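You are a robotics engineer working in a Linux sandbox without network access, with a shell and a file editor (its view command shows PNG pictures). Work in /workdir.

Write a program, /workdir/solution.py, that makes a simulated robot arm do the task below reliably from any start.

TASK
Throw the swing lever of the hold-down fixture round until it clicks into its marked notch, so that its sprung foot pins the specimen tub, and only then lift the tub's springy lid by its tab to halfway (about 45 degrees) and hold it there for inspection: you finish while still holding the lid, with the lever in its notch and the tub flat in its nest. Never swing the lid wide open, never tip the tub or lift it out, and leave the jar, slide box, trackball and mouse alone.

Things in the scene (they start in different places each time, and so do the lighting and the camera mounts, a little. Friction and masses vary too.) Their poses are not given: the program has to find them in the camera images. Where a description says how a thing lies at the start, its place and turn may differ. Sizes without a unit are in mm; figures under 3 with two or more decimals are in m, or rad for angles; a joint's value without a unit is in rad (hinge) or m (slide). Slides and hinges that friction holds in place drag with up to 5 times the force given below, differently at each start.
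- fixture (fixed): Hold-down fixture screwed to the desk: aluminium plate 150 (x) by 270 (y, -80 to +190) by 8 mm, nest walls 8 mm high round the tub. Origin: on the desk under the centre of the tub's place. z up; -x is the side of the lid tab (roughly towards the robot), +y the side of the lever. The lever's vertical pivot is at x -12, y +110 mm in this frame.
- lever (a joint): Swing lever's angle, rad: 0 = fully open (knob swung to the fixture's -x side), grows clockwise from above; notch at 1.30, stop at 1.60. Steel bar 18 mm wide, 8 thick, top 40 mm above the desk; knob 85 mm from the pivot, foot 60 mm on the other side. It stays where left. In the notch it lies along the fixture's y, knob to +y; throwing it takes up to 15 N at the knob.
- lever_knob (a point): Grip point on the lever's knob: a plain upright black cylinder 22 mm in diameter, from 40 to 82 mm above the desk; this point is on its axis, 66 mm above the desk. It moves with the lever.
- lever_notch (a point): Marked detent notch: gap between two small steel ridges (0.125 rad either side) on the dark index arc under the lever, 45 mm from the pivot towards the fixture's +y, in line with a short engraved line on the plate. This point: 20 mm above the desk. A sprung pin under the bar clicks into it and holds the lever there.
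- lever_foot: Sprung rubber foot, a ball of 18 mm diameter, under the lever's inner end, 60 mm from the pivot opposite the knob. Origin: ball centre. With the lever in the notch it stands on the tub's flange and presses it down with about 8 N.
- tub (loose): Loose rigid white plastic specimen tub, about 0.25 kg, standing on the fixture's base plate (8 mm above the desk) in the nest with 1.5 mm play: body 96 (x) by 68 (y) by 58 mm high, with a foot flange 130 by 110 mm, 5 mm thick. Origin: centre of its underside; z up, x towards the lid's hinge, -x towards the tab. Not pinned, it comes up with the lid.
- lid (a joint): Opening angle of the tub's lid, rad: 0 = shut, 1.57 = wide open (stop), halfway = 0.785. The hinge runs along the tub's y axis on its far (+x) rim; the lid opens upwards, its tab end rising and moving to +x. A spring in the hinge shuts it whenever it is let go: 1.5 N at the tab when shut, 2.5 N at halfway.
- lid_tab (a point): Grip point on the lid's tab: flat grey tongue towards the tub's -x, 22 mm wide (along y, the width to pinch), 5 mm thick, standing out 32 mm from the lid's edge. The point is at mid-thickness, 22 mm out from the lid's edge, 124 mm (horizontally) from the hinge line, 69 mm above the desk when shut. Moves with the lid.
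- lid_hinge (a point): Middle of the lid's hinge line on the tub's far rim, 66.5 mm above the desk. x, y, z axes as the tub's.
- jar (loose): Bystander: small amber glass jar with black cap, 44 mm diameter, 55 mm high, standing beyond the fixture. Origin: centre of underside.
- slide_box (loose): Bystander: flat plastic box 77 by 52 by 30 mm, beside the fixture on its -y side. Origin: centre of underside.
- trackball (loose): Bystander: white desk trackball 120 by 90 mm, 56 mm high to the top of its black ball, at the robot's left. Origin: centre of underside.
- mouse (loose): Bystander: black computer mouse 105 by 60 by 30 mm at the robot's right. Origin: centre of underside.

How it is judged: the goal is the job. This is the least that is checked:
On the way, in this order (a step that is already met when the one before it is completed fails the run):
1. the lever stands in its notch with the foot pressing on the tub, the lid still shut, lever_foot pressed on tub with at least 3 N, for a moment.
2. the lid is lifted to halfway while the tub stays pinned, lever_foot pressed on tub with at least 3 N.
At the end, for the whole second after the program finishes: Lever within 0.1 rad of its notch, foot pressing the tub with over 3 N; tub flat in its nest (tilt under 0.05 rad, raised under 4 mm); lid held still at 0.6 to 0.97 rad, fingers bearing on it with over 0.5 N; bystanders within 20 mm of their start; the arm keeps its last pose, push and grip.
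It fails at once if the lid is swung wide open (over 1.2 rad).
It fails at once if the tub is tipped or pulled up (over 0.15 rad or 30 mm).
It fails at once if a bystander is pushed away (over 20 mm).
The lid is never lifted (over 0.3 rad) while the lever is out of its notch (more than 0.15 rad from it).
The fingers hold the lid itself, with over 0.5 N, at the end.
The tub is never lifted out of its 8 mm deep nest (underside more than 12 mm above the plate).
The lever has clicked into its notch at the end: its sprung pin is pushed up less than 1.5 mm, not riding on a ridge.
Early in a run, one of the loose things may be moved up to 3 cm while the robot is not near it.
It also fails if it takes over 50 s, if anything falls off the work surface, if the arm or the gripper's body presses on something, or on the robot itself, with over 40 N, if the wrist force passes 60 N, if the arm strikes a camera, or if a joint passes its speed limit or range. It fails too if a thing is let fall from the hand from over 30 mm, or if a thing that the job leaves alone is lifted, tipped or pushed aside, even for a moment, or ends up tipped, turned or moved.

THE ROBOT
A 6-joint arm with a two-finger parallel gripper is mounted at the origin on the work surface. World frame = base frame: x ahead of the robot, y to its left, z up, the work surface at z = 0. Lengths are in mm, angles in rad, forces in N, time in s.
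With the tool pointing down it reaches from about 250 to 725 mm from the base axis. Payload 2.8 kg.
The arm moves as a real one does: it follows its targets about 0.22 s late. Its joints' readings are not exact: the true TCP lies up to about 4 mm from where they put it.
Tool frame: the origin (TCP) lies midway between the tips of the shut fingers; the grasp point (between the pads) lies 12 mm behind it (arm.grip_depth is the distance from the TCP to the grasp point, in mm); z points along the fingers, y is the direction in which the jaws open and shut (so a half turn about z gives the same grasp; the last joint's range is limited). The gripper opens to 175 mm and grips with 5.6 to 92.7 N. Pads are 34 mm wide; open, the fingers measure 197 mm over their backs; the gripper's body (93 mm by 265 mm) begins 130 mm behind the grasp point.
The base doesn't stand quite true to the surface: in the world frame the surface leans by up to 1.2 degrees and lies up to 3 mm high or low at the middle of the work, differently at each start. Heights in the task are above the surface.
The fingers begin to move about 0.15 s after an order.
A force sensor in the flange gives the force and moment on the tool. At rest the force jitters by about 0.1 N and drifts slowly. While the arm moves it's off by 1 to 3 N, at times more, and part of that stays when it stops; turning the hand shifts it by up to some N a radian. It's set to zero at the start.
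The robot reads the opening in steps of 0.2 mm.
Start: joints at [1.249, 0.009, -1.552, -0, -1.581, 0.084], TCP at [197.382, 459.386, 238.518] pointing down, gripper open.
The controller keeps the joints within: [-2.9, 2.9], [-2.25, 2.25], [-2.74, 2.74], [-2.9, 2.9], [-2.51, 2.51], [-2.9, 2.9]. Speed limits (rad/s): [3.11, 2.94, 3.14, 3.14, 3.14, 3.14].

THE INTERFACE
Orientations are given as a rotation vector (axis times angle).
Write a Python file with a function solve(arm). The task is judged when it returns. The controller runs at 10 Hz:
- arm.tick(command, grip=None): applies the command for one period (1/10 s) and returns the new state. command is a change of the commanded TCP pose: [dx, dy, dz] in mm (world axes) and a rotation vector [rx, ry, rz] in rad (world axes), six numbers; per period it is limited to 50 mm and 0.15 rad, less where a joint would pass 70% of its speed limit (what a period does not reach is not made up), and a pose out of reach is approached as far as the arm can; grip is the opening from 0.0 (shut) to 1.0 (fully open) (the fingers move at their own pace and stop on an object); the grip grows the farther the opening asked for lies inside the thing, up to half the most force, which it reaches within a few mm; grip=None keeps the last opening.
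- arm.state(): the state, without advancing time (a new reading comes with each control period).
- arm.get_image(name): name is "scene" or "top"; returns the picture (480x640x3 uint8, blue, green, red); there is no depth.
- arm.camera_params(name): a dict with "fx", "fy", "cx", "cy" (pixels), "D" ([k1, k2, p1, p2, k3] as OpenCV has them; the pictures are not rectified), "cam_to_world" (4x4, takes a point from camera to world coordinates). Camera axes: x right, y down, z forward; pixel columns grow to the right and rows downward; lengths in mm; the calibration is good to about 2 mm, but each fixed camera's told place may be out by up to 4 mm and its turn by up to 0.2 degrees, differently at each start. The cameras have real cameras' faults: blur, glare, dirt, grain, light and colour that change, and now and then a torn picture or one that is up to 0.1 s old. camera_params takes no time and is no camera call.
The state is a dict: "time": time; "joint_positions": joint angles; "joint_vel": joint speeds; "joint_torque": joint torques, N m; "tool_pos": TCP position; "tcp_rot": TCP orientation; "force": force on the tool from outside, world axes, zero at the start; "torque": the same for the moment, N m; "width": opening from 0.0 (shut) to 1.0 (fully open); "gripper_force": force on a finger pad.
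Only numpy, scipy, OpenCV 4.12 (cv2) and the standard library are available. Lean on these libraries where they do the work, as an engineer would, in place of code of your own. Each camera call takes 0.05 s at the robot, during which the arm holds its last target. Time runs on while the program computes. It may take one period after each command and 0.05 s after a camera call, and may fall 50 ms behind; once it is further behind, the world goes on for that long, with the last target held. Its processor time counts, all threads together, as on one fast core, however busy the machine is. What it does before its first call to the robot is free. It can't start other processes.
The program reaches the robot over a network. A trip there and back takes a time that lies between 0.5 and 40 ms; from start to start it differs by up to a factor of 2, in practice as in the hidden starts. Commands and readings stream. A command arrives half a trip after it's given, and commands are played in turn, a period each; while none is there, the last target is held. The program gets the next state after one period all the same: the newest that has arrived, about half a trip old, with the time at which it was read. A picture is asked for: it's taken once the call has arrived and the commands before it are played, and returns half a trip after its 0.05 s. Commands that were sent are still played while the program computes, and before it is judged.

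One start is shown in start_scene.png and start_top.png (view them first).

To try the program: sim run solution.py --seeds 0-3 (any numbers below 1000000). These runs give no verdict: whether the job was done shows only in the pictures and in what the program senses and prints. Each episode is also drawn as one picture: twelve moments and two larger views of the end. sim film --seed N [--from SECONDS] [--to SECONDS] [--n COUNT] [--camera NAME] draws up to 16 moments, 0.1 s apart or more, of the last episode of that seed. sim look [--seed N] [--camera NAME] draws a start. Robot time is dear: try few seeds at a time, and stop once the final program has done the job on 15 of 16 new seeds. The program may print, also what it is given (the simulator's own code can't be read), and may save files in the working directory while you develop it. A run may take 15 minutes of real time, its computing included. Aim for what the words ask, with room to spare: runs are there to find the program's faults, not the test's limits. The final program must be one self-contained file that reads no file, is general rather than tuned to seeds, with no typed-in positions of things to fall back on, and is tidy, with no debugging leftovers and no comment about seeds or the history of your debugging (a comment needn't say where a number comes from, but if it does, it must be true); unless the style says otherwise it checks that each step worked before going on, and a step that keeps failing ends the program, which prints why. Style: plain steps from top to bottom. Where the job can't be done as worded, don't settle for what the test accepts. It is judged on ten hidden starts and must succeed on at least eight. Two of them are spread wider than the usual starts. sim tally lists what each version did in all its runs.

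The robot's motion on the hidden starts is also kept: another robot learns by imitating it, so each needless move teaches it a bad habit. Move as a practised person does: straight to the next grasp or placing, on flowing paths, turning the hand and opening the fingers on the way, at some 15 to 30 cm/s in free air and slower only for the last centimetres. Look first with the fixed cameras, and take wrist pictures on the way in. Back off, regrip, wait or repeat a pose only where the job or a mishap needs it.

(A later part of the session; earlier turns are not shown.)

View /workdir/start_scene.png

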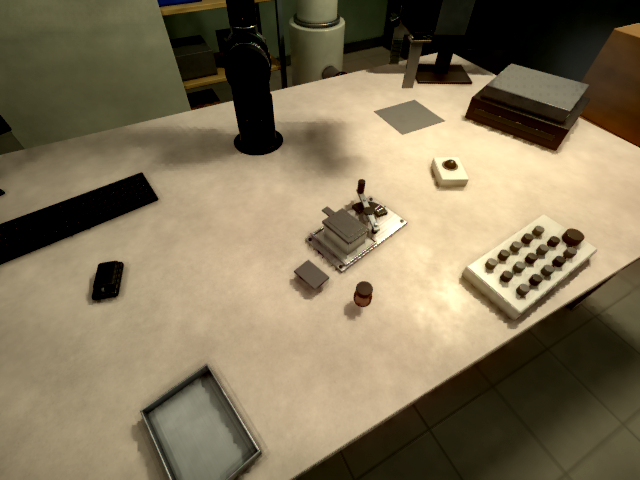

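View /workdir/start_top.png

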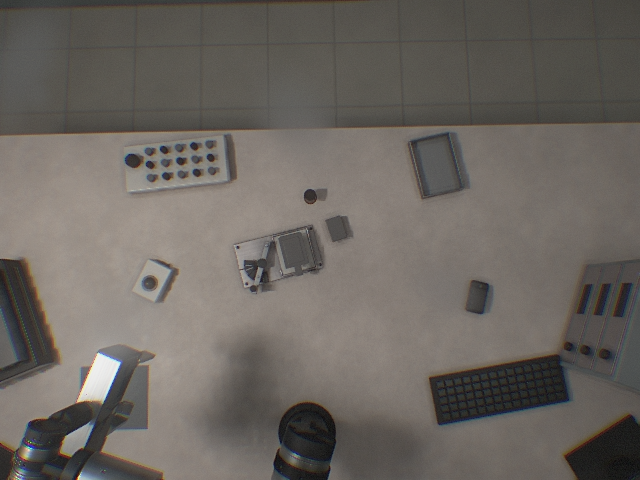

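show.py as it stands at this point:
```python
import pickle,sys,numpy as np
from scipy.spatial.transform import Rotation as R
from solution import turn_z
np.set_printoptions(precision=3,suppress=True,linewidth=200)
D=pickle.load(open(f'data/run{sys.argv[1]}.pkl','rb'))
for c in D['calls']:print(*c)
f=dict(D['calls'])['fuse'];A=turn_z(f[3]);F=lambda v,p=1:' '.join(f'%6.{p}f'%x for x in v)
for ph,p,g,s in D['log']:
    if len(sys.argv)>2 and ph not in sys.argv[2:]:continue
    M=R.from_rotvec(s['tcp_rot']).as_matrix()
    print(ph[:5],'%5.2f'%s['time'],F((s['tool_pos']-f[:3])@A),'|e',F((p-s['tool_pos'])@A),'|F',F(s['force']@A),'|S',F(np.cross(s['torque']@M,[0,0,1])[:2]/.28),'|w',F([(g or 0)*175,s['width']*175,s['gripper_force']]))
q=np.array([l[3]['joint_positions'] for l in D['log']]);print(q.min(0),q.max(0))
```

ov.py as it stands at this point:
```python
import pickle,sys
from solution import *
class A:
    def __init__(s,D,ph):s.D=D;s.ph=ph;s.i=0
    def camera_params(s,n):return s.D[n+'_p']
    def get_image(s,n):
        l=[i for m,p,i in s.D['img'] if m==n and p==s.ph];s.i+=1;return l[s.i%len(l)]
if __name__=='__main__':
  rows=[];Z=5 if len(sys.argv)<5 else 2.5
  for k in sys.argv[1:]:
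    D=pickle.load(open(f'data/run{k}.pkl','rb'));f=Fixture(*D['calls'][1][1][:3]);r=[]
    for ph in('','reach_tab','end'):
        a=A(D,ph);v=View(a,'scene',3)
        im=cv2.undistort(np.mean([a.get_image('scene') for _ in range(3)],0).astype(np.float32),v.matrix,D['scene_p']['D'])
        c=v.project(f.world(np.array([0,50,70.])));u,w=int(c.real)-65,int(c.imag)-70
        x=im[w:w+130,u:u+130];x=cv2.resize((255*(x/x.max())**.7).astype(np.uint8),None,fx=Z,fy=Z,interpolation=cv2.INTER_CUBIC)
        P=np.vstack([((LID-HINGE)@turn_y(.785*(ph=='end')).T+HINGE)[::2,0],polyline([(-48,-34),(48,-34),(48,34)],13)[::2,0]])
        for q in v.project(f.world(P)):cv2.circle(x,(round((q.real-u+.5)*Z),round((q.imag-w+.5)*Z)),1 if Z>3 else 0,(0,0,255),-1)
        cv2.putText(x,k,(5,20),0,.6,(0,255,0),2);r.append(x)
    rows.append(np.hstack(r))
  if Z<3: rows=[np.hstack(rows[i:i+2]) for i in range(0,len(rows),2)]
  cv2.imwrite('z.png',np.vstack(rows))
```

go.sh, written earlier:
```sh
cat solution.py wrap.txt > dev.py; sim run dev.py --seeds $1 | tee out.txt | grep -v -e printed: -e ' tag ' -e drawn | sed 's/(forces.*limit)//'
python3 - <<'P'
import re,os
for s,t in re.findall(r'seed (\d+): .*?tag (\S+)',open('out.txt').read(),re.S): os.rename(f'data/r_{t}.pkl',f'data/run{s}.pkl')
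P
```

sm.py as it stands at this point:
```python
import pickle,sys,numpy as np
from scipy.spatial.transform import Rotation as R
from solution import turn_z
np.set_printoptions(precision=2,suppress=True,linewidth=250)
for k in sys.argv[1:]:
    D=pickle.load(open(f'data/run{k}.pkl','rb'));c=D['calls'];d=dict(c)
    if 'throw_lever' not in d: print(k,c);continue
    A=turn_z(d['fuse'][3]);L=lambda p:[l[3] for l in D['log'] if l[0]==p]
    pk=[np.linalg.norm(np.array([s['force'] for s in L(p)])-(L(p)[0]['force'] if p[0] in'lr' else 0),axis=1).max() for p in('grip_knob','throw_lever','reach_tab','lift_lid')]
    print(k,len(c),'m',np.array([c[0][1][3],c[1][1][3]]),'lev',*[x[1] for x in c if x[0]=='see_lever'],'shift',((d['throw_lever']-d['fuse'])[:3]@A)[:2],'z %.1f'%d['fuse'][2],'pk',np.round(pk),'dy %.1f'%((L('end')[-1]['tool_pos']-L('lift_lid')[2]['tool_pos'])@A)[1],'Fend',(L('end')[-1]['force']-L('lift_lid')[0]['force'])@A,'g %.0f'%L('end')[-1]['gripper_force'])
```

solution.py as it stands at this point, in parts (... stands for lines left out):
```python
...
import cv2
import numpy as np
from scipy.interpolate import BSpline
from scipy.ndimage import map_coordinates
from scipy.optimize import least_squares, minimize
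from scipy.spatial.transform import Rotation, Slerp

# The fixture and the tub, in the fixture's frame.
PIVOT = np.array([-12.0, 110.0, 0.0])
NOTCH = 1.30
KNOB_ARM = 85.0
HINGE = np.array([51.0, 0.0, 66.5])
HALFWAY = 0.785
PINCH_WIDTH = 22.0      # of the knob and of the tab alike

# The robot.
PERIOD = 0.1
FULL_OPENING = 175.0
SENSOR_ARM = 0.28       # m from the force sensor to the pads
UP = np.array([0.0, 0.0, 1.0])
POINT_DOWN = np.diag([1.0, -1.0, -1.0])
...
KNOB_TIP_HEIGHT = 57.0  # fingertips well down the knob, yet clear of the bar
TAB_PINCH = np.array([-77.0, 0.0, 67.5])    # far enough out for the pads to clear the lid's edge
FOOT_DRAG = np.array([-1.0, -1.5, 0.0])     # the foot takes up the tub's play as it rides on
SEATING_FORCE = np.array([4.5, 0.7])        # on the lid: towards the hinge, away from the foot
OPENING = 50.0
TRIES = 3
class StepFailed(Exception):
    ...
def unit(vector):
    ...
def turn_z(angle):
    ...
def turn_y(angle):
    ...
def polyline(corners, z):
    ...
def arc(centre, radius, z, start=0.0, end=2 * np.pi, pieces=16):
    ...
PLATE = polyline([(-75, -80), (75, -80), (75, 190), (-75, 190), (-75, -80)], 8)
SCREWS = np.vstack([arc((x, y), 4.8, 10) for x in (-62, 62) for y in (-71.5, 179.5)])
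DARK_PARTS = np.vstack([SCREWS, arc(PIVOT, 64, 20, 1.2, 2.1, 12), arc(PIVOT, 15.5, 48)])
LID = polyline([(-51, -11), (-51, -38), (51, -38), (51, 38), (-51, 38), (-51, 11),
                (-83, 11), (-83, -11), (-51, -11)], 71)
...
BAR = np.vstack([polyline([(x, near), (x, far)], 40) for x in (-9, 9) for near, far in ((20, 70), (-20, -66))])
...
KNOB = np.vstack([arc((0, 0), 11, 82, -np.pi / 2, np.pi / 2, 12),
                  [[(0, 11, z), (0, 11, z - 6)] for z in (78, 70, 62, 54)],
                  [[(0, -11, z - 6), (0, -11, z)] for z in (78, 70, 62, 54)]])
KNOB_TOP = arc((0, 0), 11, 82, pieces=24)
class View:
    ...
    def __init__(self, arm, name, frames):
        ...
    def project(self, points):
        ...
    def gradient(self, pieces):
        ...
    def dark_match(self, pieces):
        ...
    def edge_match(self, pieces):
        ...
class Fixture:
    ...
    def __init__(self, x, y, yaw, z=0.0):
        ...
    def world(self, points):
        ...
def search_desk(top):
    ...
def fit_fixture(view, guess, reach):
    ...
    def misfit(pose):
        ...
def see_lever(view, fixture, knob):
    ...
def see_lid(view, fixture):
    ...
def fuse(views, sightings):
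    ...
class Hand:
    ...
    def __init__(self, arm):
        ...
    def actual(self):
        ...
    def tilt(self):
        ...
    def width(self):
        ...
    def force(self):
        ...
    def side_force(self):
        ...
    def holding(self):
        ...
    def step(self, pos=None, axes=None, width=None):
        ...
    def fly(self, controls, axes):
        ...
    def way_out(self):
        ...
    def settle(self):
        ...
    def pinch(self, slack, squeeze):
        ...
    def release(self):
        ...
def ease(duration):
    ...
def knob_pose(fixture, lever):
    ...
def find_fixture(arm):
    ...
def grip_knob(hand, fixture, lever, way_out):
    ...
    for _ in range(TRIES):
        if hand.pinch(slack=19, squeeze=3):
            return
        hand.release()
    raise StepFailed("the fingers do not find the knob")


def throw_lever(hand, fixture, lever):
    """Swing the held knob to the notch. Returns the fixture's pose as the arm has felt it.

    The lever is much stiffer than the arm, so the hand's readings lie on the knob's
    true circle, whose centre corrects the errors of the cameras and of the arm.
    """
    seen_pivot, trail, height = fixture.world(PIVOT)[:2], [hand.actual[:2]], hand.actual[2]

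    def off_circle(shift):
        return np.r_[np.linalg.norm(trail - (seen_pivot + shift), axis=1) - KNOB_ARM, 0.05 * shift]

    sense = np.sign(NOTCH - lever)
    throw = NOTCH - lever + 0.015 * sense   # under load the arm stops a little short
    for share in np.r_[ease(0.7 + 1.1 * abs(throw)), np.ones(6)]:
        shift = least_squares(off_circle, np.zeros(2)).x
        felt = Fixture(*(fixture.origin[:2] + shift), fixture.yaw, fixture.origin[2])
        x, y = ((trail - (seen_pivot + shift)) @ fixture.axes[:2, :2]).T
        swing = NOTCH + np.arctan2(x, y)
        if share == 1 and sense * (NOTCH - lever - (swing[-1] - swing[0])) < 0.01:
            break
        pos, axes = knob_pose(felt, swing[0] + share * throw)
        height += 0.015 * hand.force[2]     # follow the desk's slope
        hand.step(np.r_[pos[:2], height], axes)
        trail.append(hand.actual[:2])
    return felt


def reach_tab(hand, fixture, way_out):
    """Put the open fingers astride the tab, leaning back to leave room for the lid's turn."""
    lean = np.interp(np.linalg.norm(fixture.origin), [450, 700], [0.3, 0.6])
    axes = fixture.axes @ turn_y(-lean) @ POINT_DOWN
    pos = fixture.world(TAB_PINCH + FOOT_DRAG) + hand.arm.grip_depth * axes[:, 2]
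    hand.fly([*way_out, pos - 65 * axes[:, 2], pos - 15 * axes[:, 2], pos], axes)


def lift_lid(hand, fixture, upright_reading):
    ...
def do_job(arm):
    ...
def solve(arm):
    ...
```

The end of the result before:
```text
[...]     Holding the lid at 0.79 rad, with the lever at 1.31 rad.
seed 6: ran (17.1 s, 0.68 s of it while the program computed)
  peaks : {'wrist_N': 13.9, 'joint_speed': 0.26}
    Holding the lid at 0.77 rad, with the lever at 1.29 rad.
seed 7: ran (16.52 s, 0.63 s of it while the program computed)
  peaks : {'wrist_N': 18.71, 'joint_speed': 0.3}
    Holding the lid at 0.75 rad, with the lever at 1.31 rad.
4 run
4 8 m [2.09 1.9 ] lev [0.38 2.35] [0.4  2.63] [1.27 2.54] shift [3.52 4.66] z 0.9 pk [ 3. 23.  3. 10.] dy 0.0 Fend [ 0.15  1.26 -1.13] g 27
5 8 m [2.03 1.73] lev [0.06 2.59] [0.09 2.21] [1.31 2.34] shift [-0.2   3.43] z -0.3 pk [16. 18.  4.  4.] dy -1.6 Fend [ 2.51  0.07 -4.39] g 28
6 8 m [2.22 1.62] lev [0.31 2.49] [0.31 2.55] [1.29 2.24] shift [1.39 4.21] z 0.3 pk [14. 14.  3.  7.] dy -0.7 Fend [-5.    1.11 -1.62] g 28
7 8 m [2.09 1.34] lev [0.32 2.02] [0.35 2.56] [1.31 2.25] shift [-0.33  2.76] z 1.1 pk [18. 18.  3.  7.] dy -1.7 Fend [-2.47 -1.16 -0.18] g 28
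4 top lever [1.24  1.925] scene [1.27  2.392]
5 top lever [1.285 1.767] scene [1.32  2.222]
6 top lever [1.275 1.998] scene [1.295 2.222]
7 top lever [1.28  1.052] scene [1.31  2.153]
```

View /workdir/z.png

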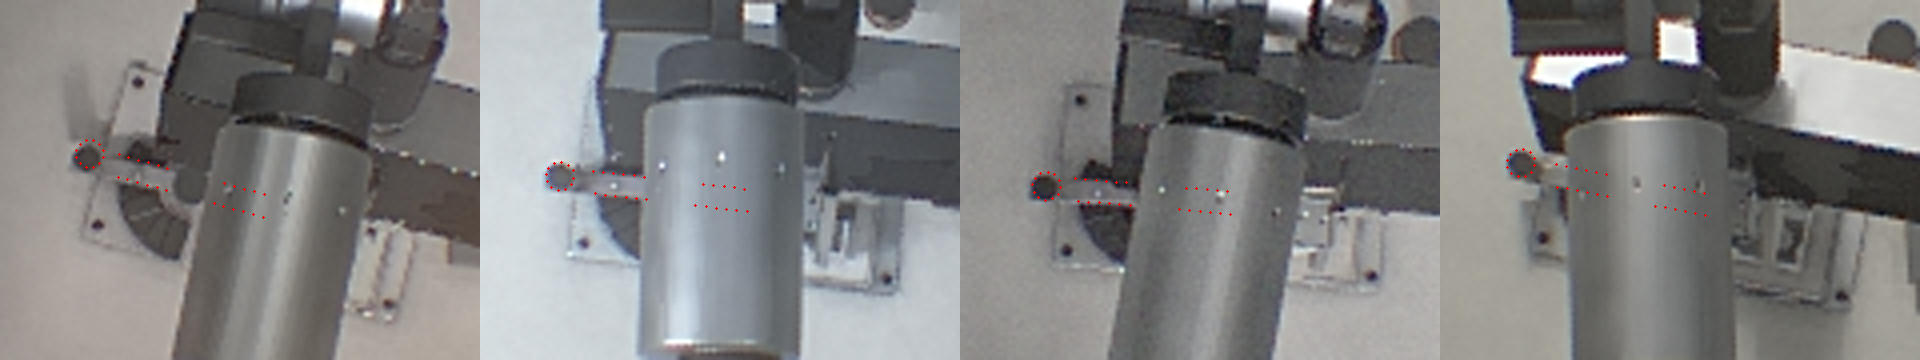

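```bash
cd /workdir; python3 show.py 4 throw_lever reach_tab | head -45
cat solution.py > e2.py; cat >> e2.py <<'E'

def solve(arm):
    hand=Hand(arm);f,sc,lev=find_fixture(arm)
    t=View(arm,'top',3);tp=Fixture(*fit_fixture(t,search_desk(t),6)[0])
    grip_knob(hand,f,lev,[]);p0=hand.actual
    f=throw_lever(hand,f,lev)
    def sw(p):
        x,y,_=(p-f.world(PIVOT))@f.axes;return NOTCH+np.arctan2(x,y)
    o=sw(p0)-lev;print('lev',lev,'end',sw(hand.actual)-o);z=hand.pos[2];out=[]
    for a in np.r_[np.arange(1.31,1.0,-.01),np.arange(1.0,1.56,.01),np.arange(1.56,1.28,-.01),[1.28]*4]:
        p,A=knob_pose(f,a+o);hand.step(np.r_[p[:2],z],A)
        out.append('%.2f %.3f %5.1f %5.2f'%(a,sw(hand.actual)-o,hand.side_force[0],hand.state['torque'][2]))
    n=(len(out)+3)//4
    for i in range(n):print(' | '.join(out[i::n]))
    hand.release();reach_tab(hand,f,[hand.pos+f.axes@[-.7*r,0,r] for r in(5,50)]);hand.settle()
    print(see_lever(View(arm,'top',3),tp,KNOB_TOP),see_lever(View(arm,'scene',3),sc,KNOB))
E
sim run e2.py --seeds 4-4
```

```text
fit_fixture [ 557.328 -144.338   -0.256    2.092]
fit_fixture [ 554.65  -141.776   -0.251    1.896]
see_lever [0.385 2.354]
see_lever [0.4   2.627]
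fuse [ 556.543 -143.198    0.86    -0.256]
throw_lever [ 561.132 -139.584    0.86    -0.256]
see_lever [1.27  2.536]
see_lid [0.75]
throw  5.72  -78.9  162.4   57.3 |e    0.4    0.6    0.0 |F    0.5    2.0    0.4 |S    0.3    0.1 |w    0.0   21.4   46.3
throw  5.82  -78.9  162.4   57.2 |e    1.7    2.1    0.1 |F   -0.6    2.6    6.1 |S    0.6   -1.0 |w    0.0   21.4   46.3
throw  5.92  -78.7  162.6   57.2 |e    3.5    4.2    0.2 |F   -6.2    7.7   12.0 |S    1.7   -8.1 |w    0.0   21.4   46.3
throw  6.02  -77.6  164.2   57.1 |e    5.2    5.6    0.4 |F   -8.0   11.9   12.8 |S    2.3  -11.9 |w    0.0   21.4   46.3
throw  6.12  -75.8  166.6   57.1 |e    6.8    6.7    0.6 |F  -10.5   12.0   11.7 |S    1.4  -13.5 |w    0.0   21.4   46.3
throw  6.22  -73.4  169.4   57.1 |e    8.4    7.8    0.9 |F  -10.3   13.0   12.1 |S    0.7  -13.8 |w    0.0   21.4   46.3
throw  6.32  -70.7  172.5   57.0 |e   10.1    8.7    1.1 |F  -12.0   10.0   11.3 |S   -1.6  -12.9 |w    0.0   21.4   46.3
throw  6.42  -67.5  175.8   57.0 |e   11.9    9.2    1.3 |F  -11.5    8.7   10.5 |S   -4.1  -11.3 |w    0.0   21.4   46.4
throw  6.52  -63.7  179.2   56.9 |e   13.6    9.3    1.5 |F  -13.5    8.5   10.5 |S   -6.2  -10.7 |w    0.0   21.4   46.4
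throw  6.62  -59.4  182.7   56.9 |e   15.0    8.8    1.7 |F  -14.2    8.0    9.3 |S   -7.6  -10.7 |w    0.0   21.4   46.4
throw  6.72  -54.5  186.0   56.8 |e   16.0    7.9    2.0 |F  -15.9    9.8    8.2 |S   -9.0  -11.5 |w    0.0   21.4   46.4
throw  6.82  -49.7  189.0   56.7 |e   16.8    7.0    2.1 |F  -17.4   11.7    8.3 |S  -11.0  -12.1 |w    0.0   21.4   46.4
throw  6.92  -44.0  191.8   56.6 |e   16.5    5.5    2.3 |F  -17.2   12.2    7.8 |S  -11.4  -11.7 |w    0.0   21.4   46.5
throw  7.02  -38.5  194.2   56.6 |e   15.8    4.2    2.5 |F  -14.0    7.3    5.8 |S  -11.4   -5.2 |w    0.0   21.4   46.5
throw  7.12  -33.5  195.9   56.5 |e   14.8    3.0    2.7 |F  -11.7    1.1    3.5 |S  -10.9    1.1 |w    0.0   21.4   46.4
throw  7.22  -29.2  197.1   56.5 |e   13.6    2.2    2.8 |F  -12.4    0.0    4.7 |S  -11.7    2.2 |w    0.0   21.4   46.4
throw  7.32  -25.0  198.1   56.4 |e   11.3    1.4    2.9 |F  -11.9    2.1    4.7 |S  -11.3    1.4 |w    0.0   21.4   46.4
throw  7.42  -21.7  198.6   56.4 |e    8.7    0.9    3.0 |F  -12.6    2.8    3.1 |S  -11.2    1.5 |w    0.0   21.4   46.4
throw  7.52  -19.5  198.9   56.4 |e    6.5    0.6    3.1 |F  -13.4    2.8    2.7 |S  -11.1    1.5 |w    0.0   21.4   46.4
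throw  7.62  -18.3  199.1   56.4 |e    5.4    0.4    3.1 |F  -11.7    3.3    1.9 |S  -10.6    1.4 |w    0.0   21.4   46.4
throw  7.72  -17.8  199.2   56.4 |e    4.9    0.4    3.1 |F  -11.4    3.0    0.9 |S  -10.1    1.8 |w    0.0   21.4   46.4
throw  7.82  -17.7  199.2   56.4 |e    4.8    0.4    3.2 |F  -10.0    3.5   -0.0 |S   -9.7    1.7 |w    0.0   21.4   46.4
throw  7.92  -17.6  199.2   56.4 |e    4.6    0.4    3.1 |F   -9.0    3.8   -1.6 |S   -8.3    1.8 |w    0.0   21.4   46.4
throw  8.02  -17.5  199.2   56.4 |e    4.6    0.4    3.1 |F   -9.0    3.9   -1.4 |S   -8.3    1.6 |w    0.0   21.4   46.4
throw  8.12  -17.5  199.2   56.4 |e    4.6    0.4    3.1 |F   -9.0    4.0   -1.4 |S   -8.4    1.7 |w   50.0   21.4   46.4
throw  8.22  -16.9  199.3   56.6 |e    4.0    0.3    2.9 |F   -1.1    4.5   -0.1 |S   -0.2   -0.4 |w   50.0   24.4    0.0
throw  8.32  -14.9  199.4   57.8 |e    2.0    0.1    1.7 |F   -0.5    4.9    0.1 |S    0.0   -0.5 |w   50.0   43.5    0.0
reach  8.42  -14.0  199.5   58.5 |e   -0.3    0.0    2.9 |F   -0.2    4.3   -0.2 |S    0.1   -0.5 |w   50.0   49.1    0.0
reach  8.52  -13.7  199.3   58.8 |e   -4.5    0.2    8.2 |F   -0.7    4.3   -1.7 |S   -0.0   -0.5 |w   50.0   49.9    0.0
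reach  8.62  -13.7  198.5   61.3 |e  -10.6    1.1   14.4 |F    1.5    3.4   -0.6 |S    0.4   -0.3 |w   50.0   50.1    0.0
reach  8.72  -17.5  197.6   66.6 |e  -14.9    2.0   20.6 |F   -0.0    4.2   -1.4 |S    0.2   -0.4 |w   50.0   50.1    0.0
reach  8.82  -23.3  197.9   75.1 |e  -18.5   -6.1   23.0 |F    0.7    3.9   -1.3 |S    0.0   -0.5 |w   50.0   50.1    0.0
reach  8.92  -30.5  196.4   85.5 |e  -19.5  -20.8   19.0 |F   -0.0    5.3   -1.0 |S   -0.3   -0.8 |w   50.0   50.1    0.0
reach  9.02  -38.6  189.6   95.3 |e  -18.6  -33.3   13.0 |F    1.7    4.4   -0.1 |S   -0.3   -0.6 |w   50.0   50.1    0.0
reach  9.12  -47.1  178.1  102.9 |e  -16.7  -43.0    7.8 |F    0.3    4.9    1.5 |S   -0.7   -1.1 |w   50.0   50.1    0.0
reach  9.22  -54.6  161.0  107.9 |e  -15.4  -48.1    4.2 |F    0.8    4.8    1.1 |S   -0.9   -0.7 |w   50.0   50.1    0.0
reach  9.32  -61.3  140.9  111.2 |e  -14.4  -50.6    1.6 |F   -0.0    5.5   -0.4 |S   -1.2   -0.7 |w   50.0   50.1    0.0
seed 4: ran (25.23 s, 1.13 s of it while the program computed)
  peaks (forces smoothed over 0.04 s; joint_speed as a share of its limit): {'wrist_N': 21.19, 'joint_speed': 0.25}
  printed:
    lev 0.3924999999999998 end 1.2601490834589673
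    1.31 1.260  -8.1 -0.54 | 1.00 0.998  -2.4 -0.70 | 1.30 1.234  -6.8 -0.15 | 1.52 1.514  -7.9 -0.74
    1.30 1.260  -8.2 -0.54 | 1.00 0.988  -1.7 -0.74 | 1.31 1.244  -6.6 -0.17 | 1.51 1.511  -5.1 -0.95
    1.29 1.260  -8.5 -0.72 | 1.01 0.981  -2.0 -0.68 | 1.32 1.254  -6.6 -0.19 | 1.50 1.506  -3.5 -0.96
    1.28 1.260  -6.6 -0.84 | 1.02 0.980  -2.2 -0.69 | 1.33 1.264  -6.5 -0.21 | 1.49 1.501  -3.5 -0.94
    1.27 1.259  -3.5 -0.92 | 1.03 0.980  -2.0 -0.51 | 1.34 1.275  -6.5 -0.20 | 1.48 1.494  -3.0 -0.95
    1.26 1.255  -3.2 -0.95 | 1.04 0.980  -3.2 -0.21 | 1.35 1.285  -6.4 -0.21 | 1.47 1.483  -3.4 -0.92
    1.25 1.247  -4.2 -0.99 | 1.05 0.986  -5.3 -0.04 | 1.36 1.295  -6.4 -0.23 | 1.46 1.473  -3.3 -0.89
    1.24 1.243  -3.1 -0.90 | 1.06 0.997  -6.2 -0.13 | 1.37 1.305  -7.6 -0.21 | 1.45 1.462  -3.3 -0.89
    1.23 1.233  -3.4 -0.90 | 1.07 1.008  -7.3 -0.13 | 1.38 1.313  -7.5 -0.15 | 1.44 1.451  -3.6 -0.84
    1.22 1.222  -3.4 -0.88 | 1.08 1.017  -6.8 -0.14 | 1.39 1.323  -7.4 -0.17 | 1.43 1.442  -3.1 -0.86
    1.21 1.211  -3.4 -0.84 | 1.09 1.026  -7.1 -0.12 | 1.40 1.334  -7.4 -0.18 | 1.42 1.431  -3.1 -0.86
    1.20 1.203  -2.9 -0.91 | 1.10 1.037  -7.0 -0.15 | 1.41 1.341  -9.3 -0.07 | 1.41 1.421  -3.2 -0.84
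    1.19 1.192  -3.6 -0.86 | 1.11 1.046  -6.8 -0.14 | 1.42 1.349  -9.1 -0.03 | 1.40 1.411  -3.1 -0.82
    1.18 1.181  -3.6 -0.85 | 1.12 1.056  -6.9 -0.12 | 1.43 1.359  -9.0 -0.02 | 1.39 1.400  -3.1 -0.80
    1.17 1.171  -3.6 -0.82 | 1.13 1.065  -6.7 -0.14 | 1.44 1.370  -8.9 -0.04 | 1.38 1.390  -3.1 -0.79
    1.16 1.160  -3.7 -0.81 | 1.14 1.074  -7.3 -0.12 | 1.45 1.380  -8.8 -0.06 | 1.37 1.379  -3.2 -0.77
    1.15 1.150  -3.8 -0.79 | 1.15 1.084  -7.3 -0.11 | 1.46 1.391  -8.8 -0.08 | 1.36 1.369  -3.2 -0.76
    1.14 1.139  -3.7 -0.77 | 1.16 1.091  -8.4  0.00 | 1.47 1.401  -8.7 -0.09 | 1.35 1.358  -3.2 -0.75
    1.13 1.129  -3.7 -0.74 | 1.17 1.099  -8.3  0.06 | 1.48 1.412  -8.6 -0.11 | 1.34 1.348  -3.3 -0.75
    1.12 1.118  -3.7 -0.73 | 1.18 1.109  -8.0  0.06 | 1.49 1.422  -8.5 -0.12 | 1.33 1.339  -2.6 -0.74
    1.11 1.108  -3.6 -0.71 | 1.19 1.119  -8.1  0.03 | 1.50 1.433  -8.5 -0.15 | 1.32 1.330  -3.1 -0.78
    1.10 1.097  -3.7 -0.69 | 1.20 1.130  -7.9 -0.01 | 1.51 1.443  -8.4 -0.18 | 1.31 1.319  -3.0 -0.77
    1.09 1.088  -2.4 -0.74 | 1.21 1.140  -7.7 -0.00 | 1.52 1.453  -8.2 -0.15 | 1.30 1.309  -2.8 -0.76
    1.08 1.079  -2.2 -0.79 | 1.22 1.151  -7.6 -0.05 | 1.53 1.464  -8.3 -0.18 | 1.29 1.303  -1.1 -0.91
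    1.07 1.069  -2.2 -0.77 | 1.23 1.161  -7.4 -0.04 | 1.54 1.474  -8.1 -0.20 | 1.28 1.294  -1.6 -0.92
    1.06 1.059  -2.4 -0.76 | 1.24 1.171  -7.4 -0.07 | 1.55 1.485  -8.1 -0.22 | 1.28 1.283  -1.6 -0.90
    1.05 1.049  -2.6 -0.77 | 1.25 1.182  -7.3 -0.10 | 1.56 1.495  -8.0 -0.23 | 1.28 1.275  -1.4 -0.86
    1.04 1.039  -2.8 -0.76 | 1.26 1.192  -7.2 -0.11 | 1.56 1.506  -7.8 -0.27 | 1.28 1.272  -1.1 -0.89
    1.03 1.029  -2.0 -0.75 | 1.27 1.202  -7.0 -0.11 | 1.55 1.513  -8.1 -0.28 | 1.28 1.270  -2.9 -0.85
    1.02 1.018  -1.7 -0.73 | 1.28 1.213  -7.0 -0.11 | 1.54 1.514  -8.1 -0.28
    1.01 1.008  -1.9 -0.71 | 1.29 1.223  -6.9 -0.14 | 1.53 1.514  -8.2 -0.44
    (np.float64(1.2449999999999992), np.float64(2.217963332265882)) (np.float64(1.2799999999999994), np.float64(2.4705777637859954))
seed 4 drawn, picture: /workdir/pics/film_26_4.png
1 run
```

```bash
cd /workdir; cat solution.py > e3.py; cat >> e3.py <<'E'

def solve(arm):
    import pickle
    hand=Hand(arm);f,sc,lev=find_fixture(arm)
    t=View(arm,'top',3);tp=Fixture(*fit_fixture(t,search_desk(t),6)[0]);top=see_lever(t,tp,KNOB_TOP)[0]
    grip_knob(hand,f,top,[])
    c,trail,height=f.world(PIVOT)[:2],[hand.actual[:2]],hand.actual[2];F=[]
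    oc=lambda s:np.r_[np.linalg.norm(trail-(c+s),axis=1)-85,.05*s]
    a=top;v=0
    while True:
        s=least_squares(oc,np.zeros(2)).x;felt=Fixture(*(f.origin[:2]+s),f.yaw,f.origin[2])
        x,y=((trail-(c+s))@f.axes[:2,:2]).T;sw=NOTCH+np.arctan2(x,y);ang=top+sw-sw[0]
        F.append((-hand.side_force[0],hand.state['torque'][2]/.085,a,hand.side_force[1],-(hand.force@hand.axes)[0]))
        if ang[-1]>1.39:break
        v=min(v+.02,np.interp(a,[.85,1.08],[.08,.018]));a+=v
        p,A=knob_pose(felt,sw[0]+a-top);height+=.015*hand.force[2];hand.step(np.r_[p[:2],height],A);trail.append(hand.actual[:2])
    print('top',top,'mean',lev)
    pickle.dump(np.c_[ang,F],open('data/p_%.0f.pkl'%f.origin[0],'wb'))
E
sim run e3.py --seeds 0-5 | grep -v -e drawn -e printed
cat > pl.py <<'E'
import glob,pickle,cv2,numpy as np
o=[]
for fn in sorted(glob.glob('data/p_*.pkl')):
    d=pickle.load(open(fn,'rb'));im=np.full((400,620,3),255,np.uint8);d=d[d[:,0]>.8];X=lambda a:((a-.8)*1000)
    for a in np.arange(.8,1.41,.05):cv2.line(im,(int(X(a)+.5),0),(int(X(a)+.5),400),(0,0,0) if abs(a-1.3)<.01 else (215,)*3);cv2.putText(im,'%.2f'%a,(int(X(a)),395),0,.35,(0,0,0))
    for y,c in((d[:,1],(255,0,0)),(d[:,2],(0,160,0)),(d[:,1]+d[:,2],(0,0,255))):
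        P=np.c_[X(d[:,0]),200-25*(y-np.median(y))].astype(np.int32);cv2.polylines(im,[P],0,c,1,16)
        for p in P:cv2.circle(im,tuple(map(int,p)),2,c,-1)
    cv2.putText(im,fn+' lag %.3f'%(d[-3,3]-d[-3,0]),(5,15),0,.5,(0,0,0));o.append(im)
cv2.imwrite('z.png',np.vstack([np.hstack(o[:3]),np.hstack(o[3:])]))
E
python3 pl.py
```

View /workdir/z.png

```text
seed 0: ran (11.62 s, 1.15 s of it while the program computed)
  peaks (forces smoothed over 0.04 s; joint_speed as a share of its limit): {'wrist_N': 22.99, 'joint_speed': 0.25}
    top 0.23999999999999988 mean 0.2549999999999999
seed 1: ran (10.07 s, 1.16 s of it while the program computed)
  peaks (forces smoothed over 0.04 s; joint_speed as a share of its limit): {'wrist_N': 35.4, 'joint_speed': 0.27}
    top 0.25999999999999984 mean 0.25749999999999984
seed 2: ran (11.87 s, 1.11 s of it while the program computed)
  peaks (forces smoothed over 0.04 s; joint_speed as a share of its limit): {'wrist_N': 24.3, 'joint_speed': 0.27}
    top 0.1399999999999999 mean 0.14999999999999988
seed 3: ran (11.83 s, 1.2 s of it while the program computed)
  peaks (forces smoothed over 0.04 s; joint_speed as a share of its limit): {'wrist_N': 20.81, 'joint_speed': 0.26}
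    top 0.31499999999999984 mean 0.32499999999999984
seed 4: ran (11.15 s, 1.14 s of it while the program computed)
  peaks (forces smoothed over 0.04 s; joint_speed as a share of its limit): {'wrist_N': 20.36, 'joint_speed': 0.23}
    top 0.3849999999999998 mean 0.3924999999999998
seed 5: ran (10.96 s, 1.1 s of it while the program computed)
  peaks (forces smoothed over 0.04 s; joint_speed as a share of its limit): {'wrist_N': 15.57, 'joint_speed': 0.26}
    top 0.05999999999999994 mean 0.07499999999999993
6 run
```

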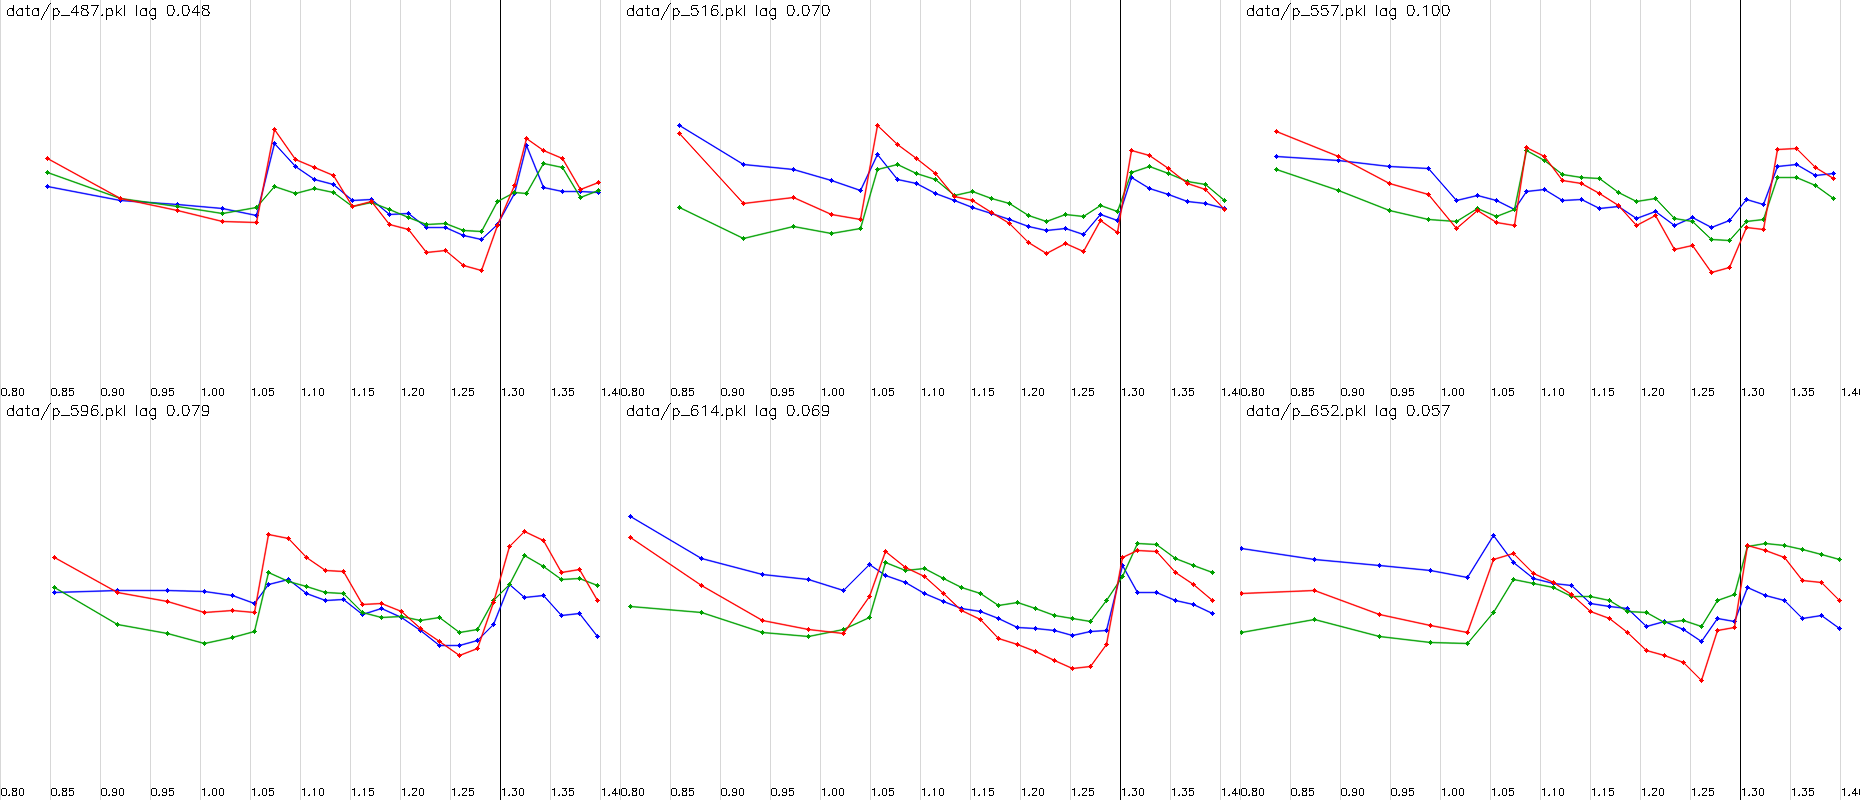

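```bash
cd /workdir; python3 - <<'E'
s=open('solution.py').read()
def rep(a,b):
    global s
    assert a in s,a
    s=s.replace(a,b)
def block(a,b,new):
    global s
    i=s.index(a);j=s.index(b,i);s=s[:i]+new+s[j:]
block("def throw_lever","def reach_tab",'''def felt_notch(angles, drags):
    """The notch's angle, from the jump in drag where the pin met the first ridge; nominal if none was felt."""
    between = (angles[1:] + angles[:-1]) / 2
    jumps = np.maximum(np.diff(drags) - 0.6, 0) * (np.abs(between + RIDGE_TO_NOTCH - NOTCH) < 0.06)
    return np.average(between, weights=jumps) + RIDGE_TO_NOTCH if jumps.sum() > 1.5 else NOTCH


def throw_lever(hand, fixture, lever):
    """Swing the held knob into the notch. Returns the fixture's pose as the arm has felt it.

    The lever is much stiffer than the arm, so the hand's readings lie on the knob's
    true circle, whose centre corrects the errors of the cameras and of the arm.
    """
    seen_pivot, height = fixture.world(PIVOT)[:2], hand.actual[2]
    trail, drags, strides = [], [], [0.0]
    sense = np.sign(NOTCH - lever)

    def off_circle(shift):
        return np.r_[np.linalg.norm(trail - (seen_pivot + shift), axis=1) - KNOB_ARM, 0.05 * shift]

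    for _ in range(80):
        trail.append(hand.actual[:2])
        drags.append(hand.state["torque"][2] * 1000 / KNOB_ARM - hand.side_force[0])
        shift = least_squares(off_circle, np.zeros(2)).x
        felt = Fixture(*(fixture.origin[:2] + shift), fixture.yaw, fixture.origin[2])
        x, y = ((trail - (seen_pivot + shift)) @ fixture.axes[:2, :2]).T
        bearings = NOTCH + np.arctan2(x, y)
        angles = lever + bearings - bearings[0]
        to_go = sense * (felt_notch(angles, drags) - angles[-1])
        if to_go < 0.006:
            return felt
        if sum(strides) - sense * (angles[-1] - lever) > 0.35 or not hand.holding:
            break
        # The arm runs two periods late and yields under load, so steer by what is really left to go.
        unordered = to_go - sum(strides[-2:])
        strides.append(min(strides[-1] + 0.02, np.interp(unordered, [0, 0.05, 0.28, 0.48], [0, 0.026, 0.026, 0.09])))
        pos, axes = knob_pose(felt, bearings[0] + sense * sum(strides))
        height += 0.015 * hand.force[2]     # follow the desk's slope
        hand.step(np.r_[pos[:2], height], axes)
    raise StepFailed("the lever does not follow the hand to its notch")


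''')
rep("KNOB_ARM = 85.0\n","RIDGE_TO_NOTCH = 0.233  # lever travel from the pin's first touch on the ridge to the middle of the notch\nKNOB_ARM = 85.0\n")
open('solution.py','w').write(s)
w=open('wrap.txt').read()
w=w.replace("        return r\n","        if name=='felt_notch':_D['notch']=(r,a[0][-1]);_D['drag']=np.c_[a[0],a[1]]\n        return r\n").replace("for _n in('see_lever',","for _n in('felt_notch','see_lever',")
open('wrap.txt','w').write(w)
E
sed -i "s/,'shift',/,'notch %.3f end %.3f'%D['notch'],'shift',/" sm.py
cat > bias.py <<'E'
import pickle,solution as S
from solution import *
from ov import A
np.set_printoptions(precision=3,suppress=True,linewidth=200)
C=[]
for ph,ks in(('',range(1,8)),('end',range(4,8))):
  for k in ks:
    D=pickle.load(open(f'data/run{k}.pkl','rb'));a=A(D,ph)
    C.append((see_lever(View(a,'top',3),Fixture(*D['calls'][0][1][:3]),KNOB_TOP)[0],View(a,'scene',3),Fixture(*D['calls'][1][1][:3])))
B=BAR.copy()
for dz in(0,2,3,4):
  for bz in(0,2):
    S.BAR=B+[0,0,bz];print(dz,bz,np.array([see_lever(v,f,KNOB+[0,0,dz])[0]-t for t,v,f in C]))
E
python3 bias.py; bash go.sh 1-1;  python3 sm.py 1; python3 show.py 1 grip_knob throw_lever | tail -45
```

```text
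0 0 [-0.005  0.03   0.02   0.015  0.03   0.005  0.03   0.03   0.035  0.02   0.03 ]
0 2 [-0.005  0.025  0.02   0.015  0.025  0.005  0.03   0.04   0.035  0.02   0.04 ]
2 0 [-0.005  0.03   0.02   0.02   0.025  0.005  0.03   0.05   0.035  0.025  0.035]
2 2 [-0.005  0.03   0.02   0.02   0.025  0.005  0.03   0.05   0.04   0.025  0.05 ]
3 0 [-0.005  0.03   0.02   0.02   0.025  0.005  0.03   0.055  0.045  0.035  0.045]
3 2 [-0.005  0.03   0.02   0.02   0.025  0.005  0.03   0.06   0.05   0.035  0.05 ]
4 0 [-0.01   0.03   0.02   0.02   0.025  0.005  0.03   0.065  0.05   0.045  0.05 ]
4 2 [-0.01   0.03   0.02   0.02   0.025  0.005  0.03   0.065  0.05   0.04   0.055]
seed 1: ran (16.12 s, 0.71 s of it while the program computed)
  peaks : {'wrist_N': 16.85, 'joint_speed': 0.3}
    Holding the lid at 0.76 rad, with the lever at 1.30 rad.
1 run
1 8 m [1.87 1.34] lev [0.26 2.38] [0.25 2.58] [1.3  2.24] notch 1.287 end 1.287 shift [ 1.34 -2.74] z -1.8 pk [17. 16.  3.  7.] dy -0.6 Fend [-2.33 -1.48  1.77] g 28
grip_  3.11  -85.1  152.9   64.5 |e   -0.3   -0.0   -7.5 |F    1.0    0.2   -1.2 |S   -0.0   -0.0 |w    0.0   50.1    0.0
grip_  3.21  -85.1  152.9   60.5 |e   -0.3   -0.0   -3.5 |F    1.6    0.0   -0.7 |S    0.0    0.0 |w    0.0   50.1    0.0
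grip_  3.31  -84.9  153.0   59.1 |e   -0.6   -0.1   -2.1 |F    0.6    1.0   -0.0 |S    0.0   -0.0 |w    0.0   50.1    0.0
grip_  3.41  -84.7  153.0   58.5 |e   -0.7   -0.2   -1.5 |F    0.6    0.7    0.8 |S    0.0   -0.0 |w   38.8   50.1    0.0
grip_  3.51  -84.8  153.0   58.2 |e   -0.6   -0.2   -1.2 |F    0.7    1.3    0.2 |S   -0.0   -0.1 |w   36.6   47.1    0.0
grip_  3.61  -84.9  153.0   58.0 |e   -0.5   -0.1   -1.0 |F    1.3    1.4    0.1 |S    0.0   -0.0 |w   34.4   38.7    0.0
grip_  3.71  -84.9  152.9   57.8 |e   -0.5   -0.1   -0.8 |F    1.4    1.2   -0.5 |S    0.0   -0.0 |w   32.2   35.7    0.0
grip_  3.81  -85.0  152.9   57.7 |e   -0.4   -0.1   -0.7 |F    0.9    1.6   -0.6 |S    0.0   -0.1 |w   30.0   33.5    0.0
grip_  3.91  -85.0  152.9   57.7 |e   -0.4   -0.0   -0.7 |F    1.0    1.5    0.1 |S    0.0   -0.0 |w   27.8   31.3    0.0
grip_  4.01  -85.0  152.9   57.7 |e   -0.4   -0.0   -0.7 |F    1.1    1.8   -0.4 |S   -0.0   -0.0 |w   25.6   29.0    0.0
grip_  4.11  -85.0  152.9   57.7 |e   -0.4   -0.0   -0.7 |F    1.5    1.6   -0.4 |S    0.0   -0.0 |w   23.4   26.8    0.0
grip_  4.21  -84.2  152.9   57.7 |e   -1.2   -0.0   -0.7 |F   10.1   -7.9   -4.6 |S   -2.7   11.3 |w   21.2   24.7    6.1
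grip_  4.31  -83.2  152.6   57.7 |e   -1.5   -0.1   -0.7 |F   13.2   -9.7   -6.2 |S   -2.9   14.7 |w   20.8   22.7    7.9
grip_  4.41  -82.9  152.4   57.6 |e   -1.0   -0.4   -0.6 |F   10.4   -4.7   -0.6 |S    0.0   10.3 |w   20.4   21.6   31.9
grip_  4.51  -82.9  152.2   57.5 |e   -0.3   -0.7   -0.5 |F    6.1   -0.5    8.9 |S    1.8    4.2 |w   20.0   21.6   44.9
grip_  4.61  -82.8  152.3   57.4 |e   -0.1   -0.9   -0.4 |F   -0.8   -1.2   14.3 |S   -2.4   -0.9 |w   19.0   21.4   46.3
throw  4.71  -82.8  152.3   57.4 |e    0.9    1.5    0.2 |F   -2.7   -0.6   15.4 |S   -2.4   -2.7 |w    0.0   21.4   46.3
throw  4.81  -82.6  152.6   57.5 |e    2.5    3.9    0.4 |F   -2.6    1.2   13.7 |S   -1.7   -3.8 |w    0.0   21.4   46.3
throw  4.91  -81.6  154.0   57.5 |e    4.6    6.7    0.6 |F   -5.0    4.3   10.6 |S    0.7   -6.7 |w    0.0   21.4   46.2
throw  5.01  -79.8  156.7   57.5 |e    7.2    9.1    0.7 |F   -4.4    5.9    7.9 |S    1.6   -7.1 |w    0.0   21.4   46.2
throw  5.11  -76.8  160.6   57.5 |e    9.9   10.5    0.8 |F   -3.4    6.6    5.1 |S    2.3   -6.7 |w    0.0   21.4   46.2
throw  5.21  -72.6  165.4   57.5 |e   11.7   10.4    0.9 |F   -1.9    7.8    1.5 |S    3.3   -6.8 |w    0.0   21.4   46.2
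throw  5.31  -67.3  170.6   57.5 |e   12.8    9.4    1.0 |F   -2.3    9.3    0.0 |S    3.8   -7.1 |w    0.0   21.4   46.2
throw  5.41  -61.4  175.4   57.4 |e   13.6    8.1    1.1 |F   -2.4    8.0   -2.5 |S    4.0   -6.3 |w    0.0   21.4   46.2
throw  5.51  -55.0  179.7   57.3 |e   14.2    6.9    1.1 |F   -0.5    7.7   -2.4 |S    3.5   -5.2 |w    0.0   21.4   46.1
throw  5.61  -48.6  183.3   57.2 |e   12.9    5.1    1.2 |F   -0.2    4.7   -2.8 |S    1.6   -2.0 |w    0.0   21.4   46.2
throw  5.71  -42.5  186.1   57.1 |e   10.5    3.3    1.3 |F    1.6   -1.1   -3.6 |S    2.1    3.3 |w    0.0   21.4   46.2
throw  5.81  -37.3  188.0   57.0 |e    8.0    2.1    1.3 |F    2.1   -4.5   -2.0 |S    2.3    6.6 |w    0.0   21.4   46.2
throw  5.91  -33.2  189.3   56.9 |e    6.1    1.4    1.4 |F    2.9   -3.7   -1.5 |S    2.6    7.4 |w    0.0   21.4   46.2
throw  6.01  -30.1  190.1   56.8 |e    5.1    1.0    1.4 |F    3.0   -5.1   -1.6 |S    3.0    7.7 |w    0.0   21.4   46.2
throw  6.11  -27.8  190.5   56.8 |e    5.0    0.9    1.4 |F    0.4   -3.6   -0.2 |S    1.0    6.4 |w    0.0   21.4   46.2
throw  6.21  -25.9  190.9   56.8 |e    5.3    0.8    1.4 |F   -0.3   -5.1    0.6 |S    1.2    7.1 |w    0.0   21.4   46.2
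throw  6.31  -23.5  191.3   56.8 |e    5.2    0.6    1.4 |F    0.6   -5.8   -0.9 |S    1.9    7.4 |w    0.0   21.4   46.2
throw  6.41  -21.3  191.6   56.7 |e    5.1    0.5    1.5 |F    1.2   -5.4   -0.4 |S    2.4    7.6 |w    0.0   21.4   46.2
throw  6.51  -19.0  191.8   56.7 |e    5.1    0.4    1.5 |F    2.1   -6.7   -1.2 |S    3.0    7.8 |w    0.0   21.4   46.2
throw  6.61  -16.8  192.0   56.7 |e    5.0    0.2    1.5 |F    1.5   -5.4   -2.5 |S    3.3    7.4 |w    0.0   21.4   46.2
throw  6.71  -14.5  192.2   56.6 |e    4.4    0.1    1.5 |F    0.3   -5.6   -1.2 |S    3.7    7.5 |w    0.0   21.4   46.2
throw  6.81  -12.4  192.2   56.6 |e    3.0    0.0    1.5 |F    2.7   -4.9   -2.0 |S    3.8    7.7 |w    0.0   21.4   46.2
throw  6.91  -10.8  192.3   56.6 |e    1.9   -0.0    1.5 |F    1.2   -5.6   -1.9 |S    3.7    7.6 |w    0.0   21.4   46.2
throw  7.01   -9.8  192.3   56.5 |e    1.0   -0.0    1.5 |F    1.6   -5.7   -1.5 |S    3.5    7.4 |w    0.0   21.4   46.2
throw  7.11   -9.3  192.3   56.5 |e    0.5   -0.0    1.6 |F    0.8   -5.1   -0.9 |S    3.4    7.4 |w    0.0   21.4   46.2
throw  7.21   -9.1  192.2   56.5 |e    0.3    0.0    1.6 |F    1.1   -5.6   -1.5 |S    4.3    7.4 |w   50.0   21.4   46.2
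throw  7.31   -9.0  192.4   56.5 |e    0.2   -0.2    1.5 |F   -4.7    2.5    0.2 |S   -0.4   -0.7 |w   50.0   24.4    0.0
throw  7.41   -9.0  192.4   57.0 |e    0.3   -0.1    1.1 |F   -3.9    0.0    0.5 |S   -0.0    0.0 |w   50.0   43.5    0.0
[ 0.374 -0.563 -2.446 -0.109 -1.796 -0.558] [ 1.249  0.421 -1.331  0.041 -0.871  0.548]
```

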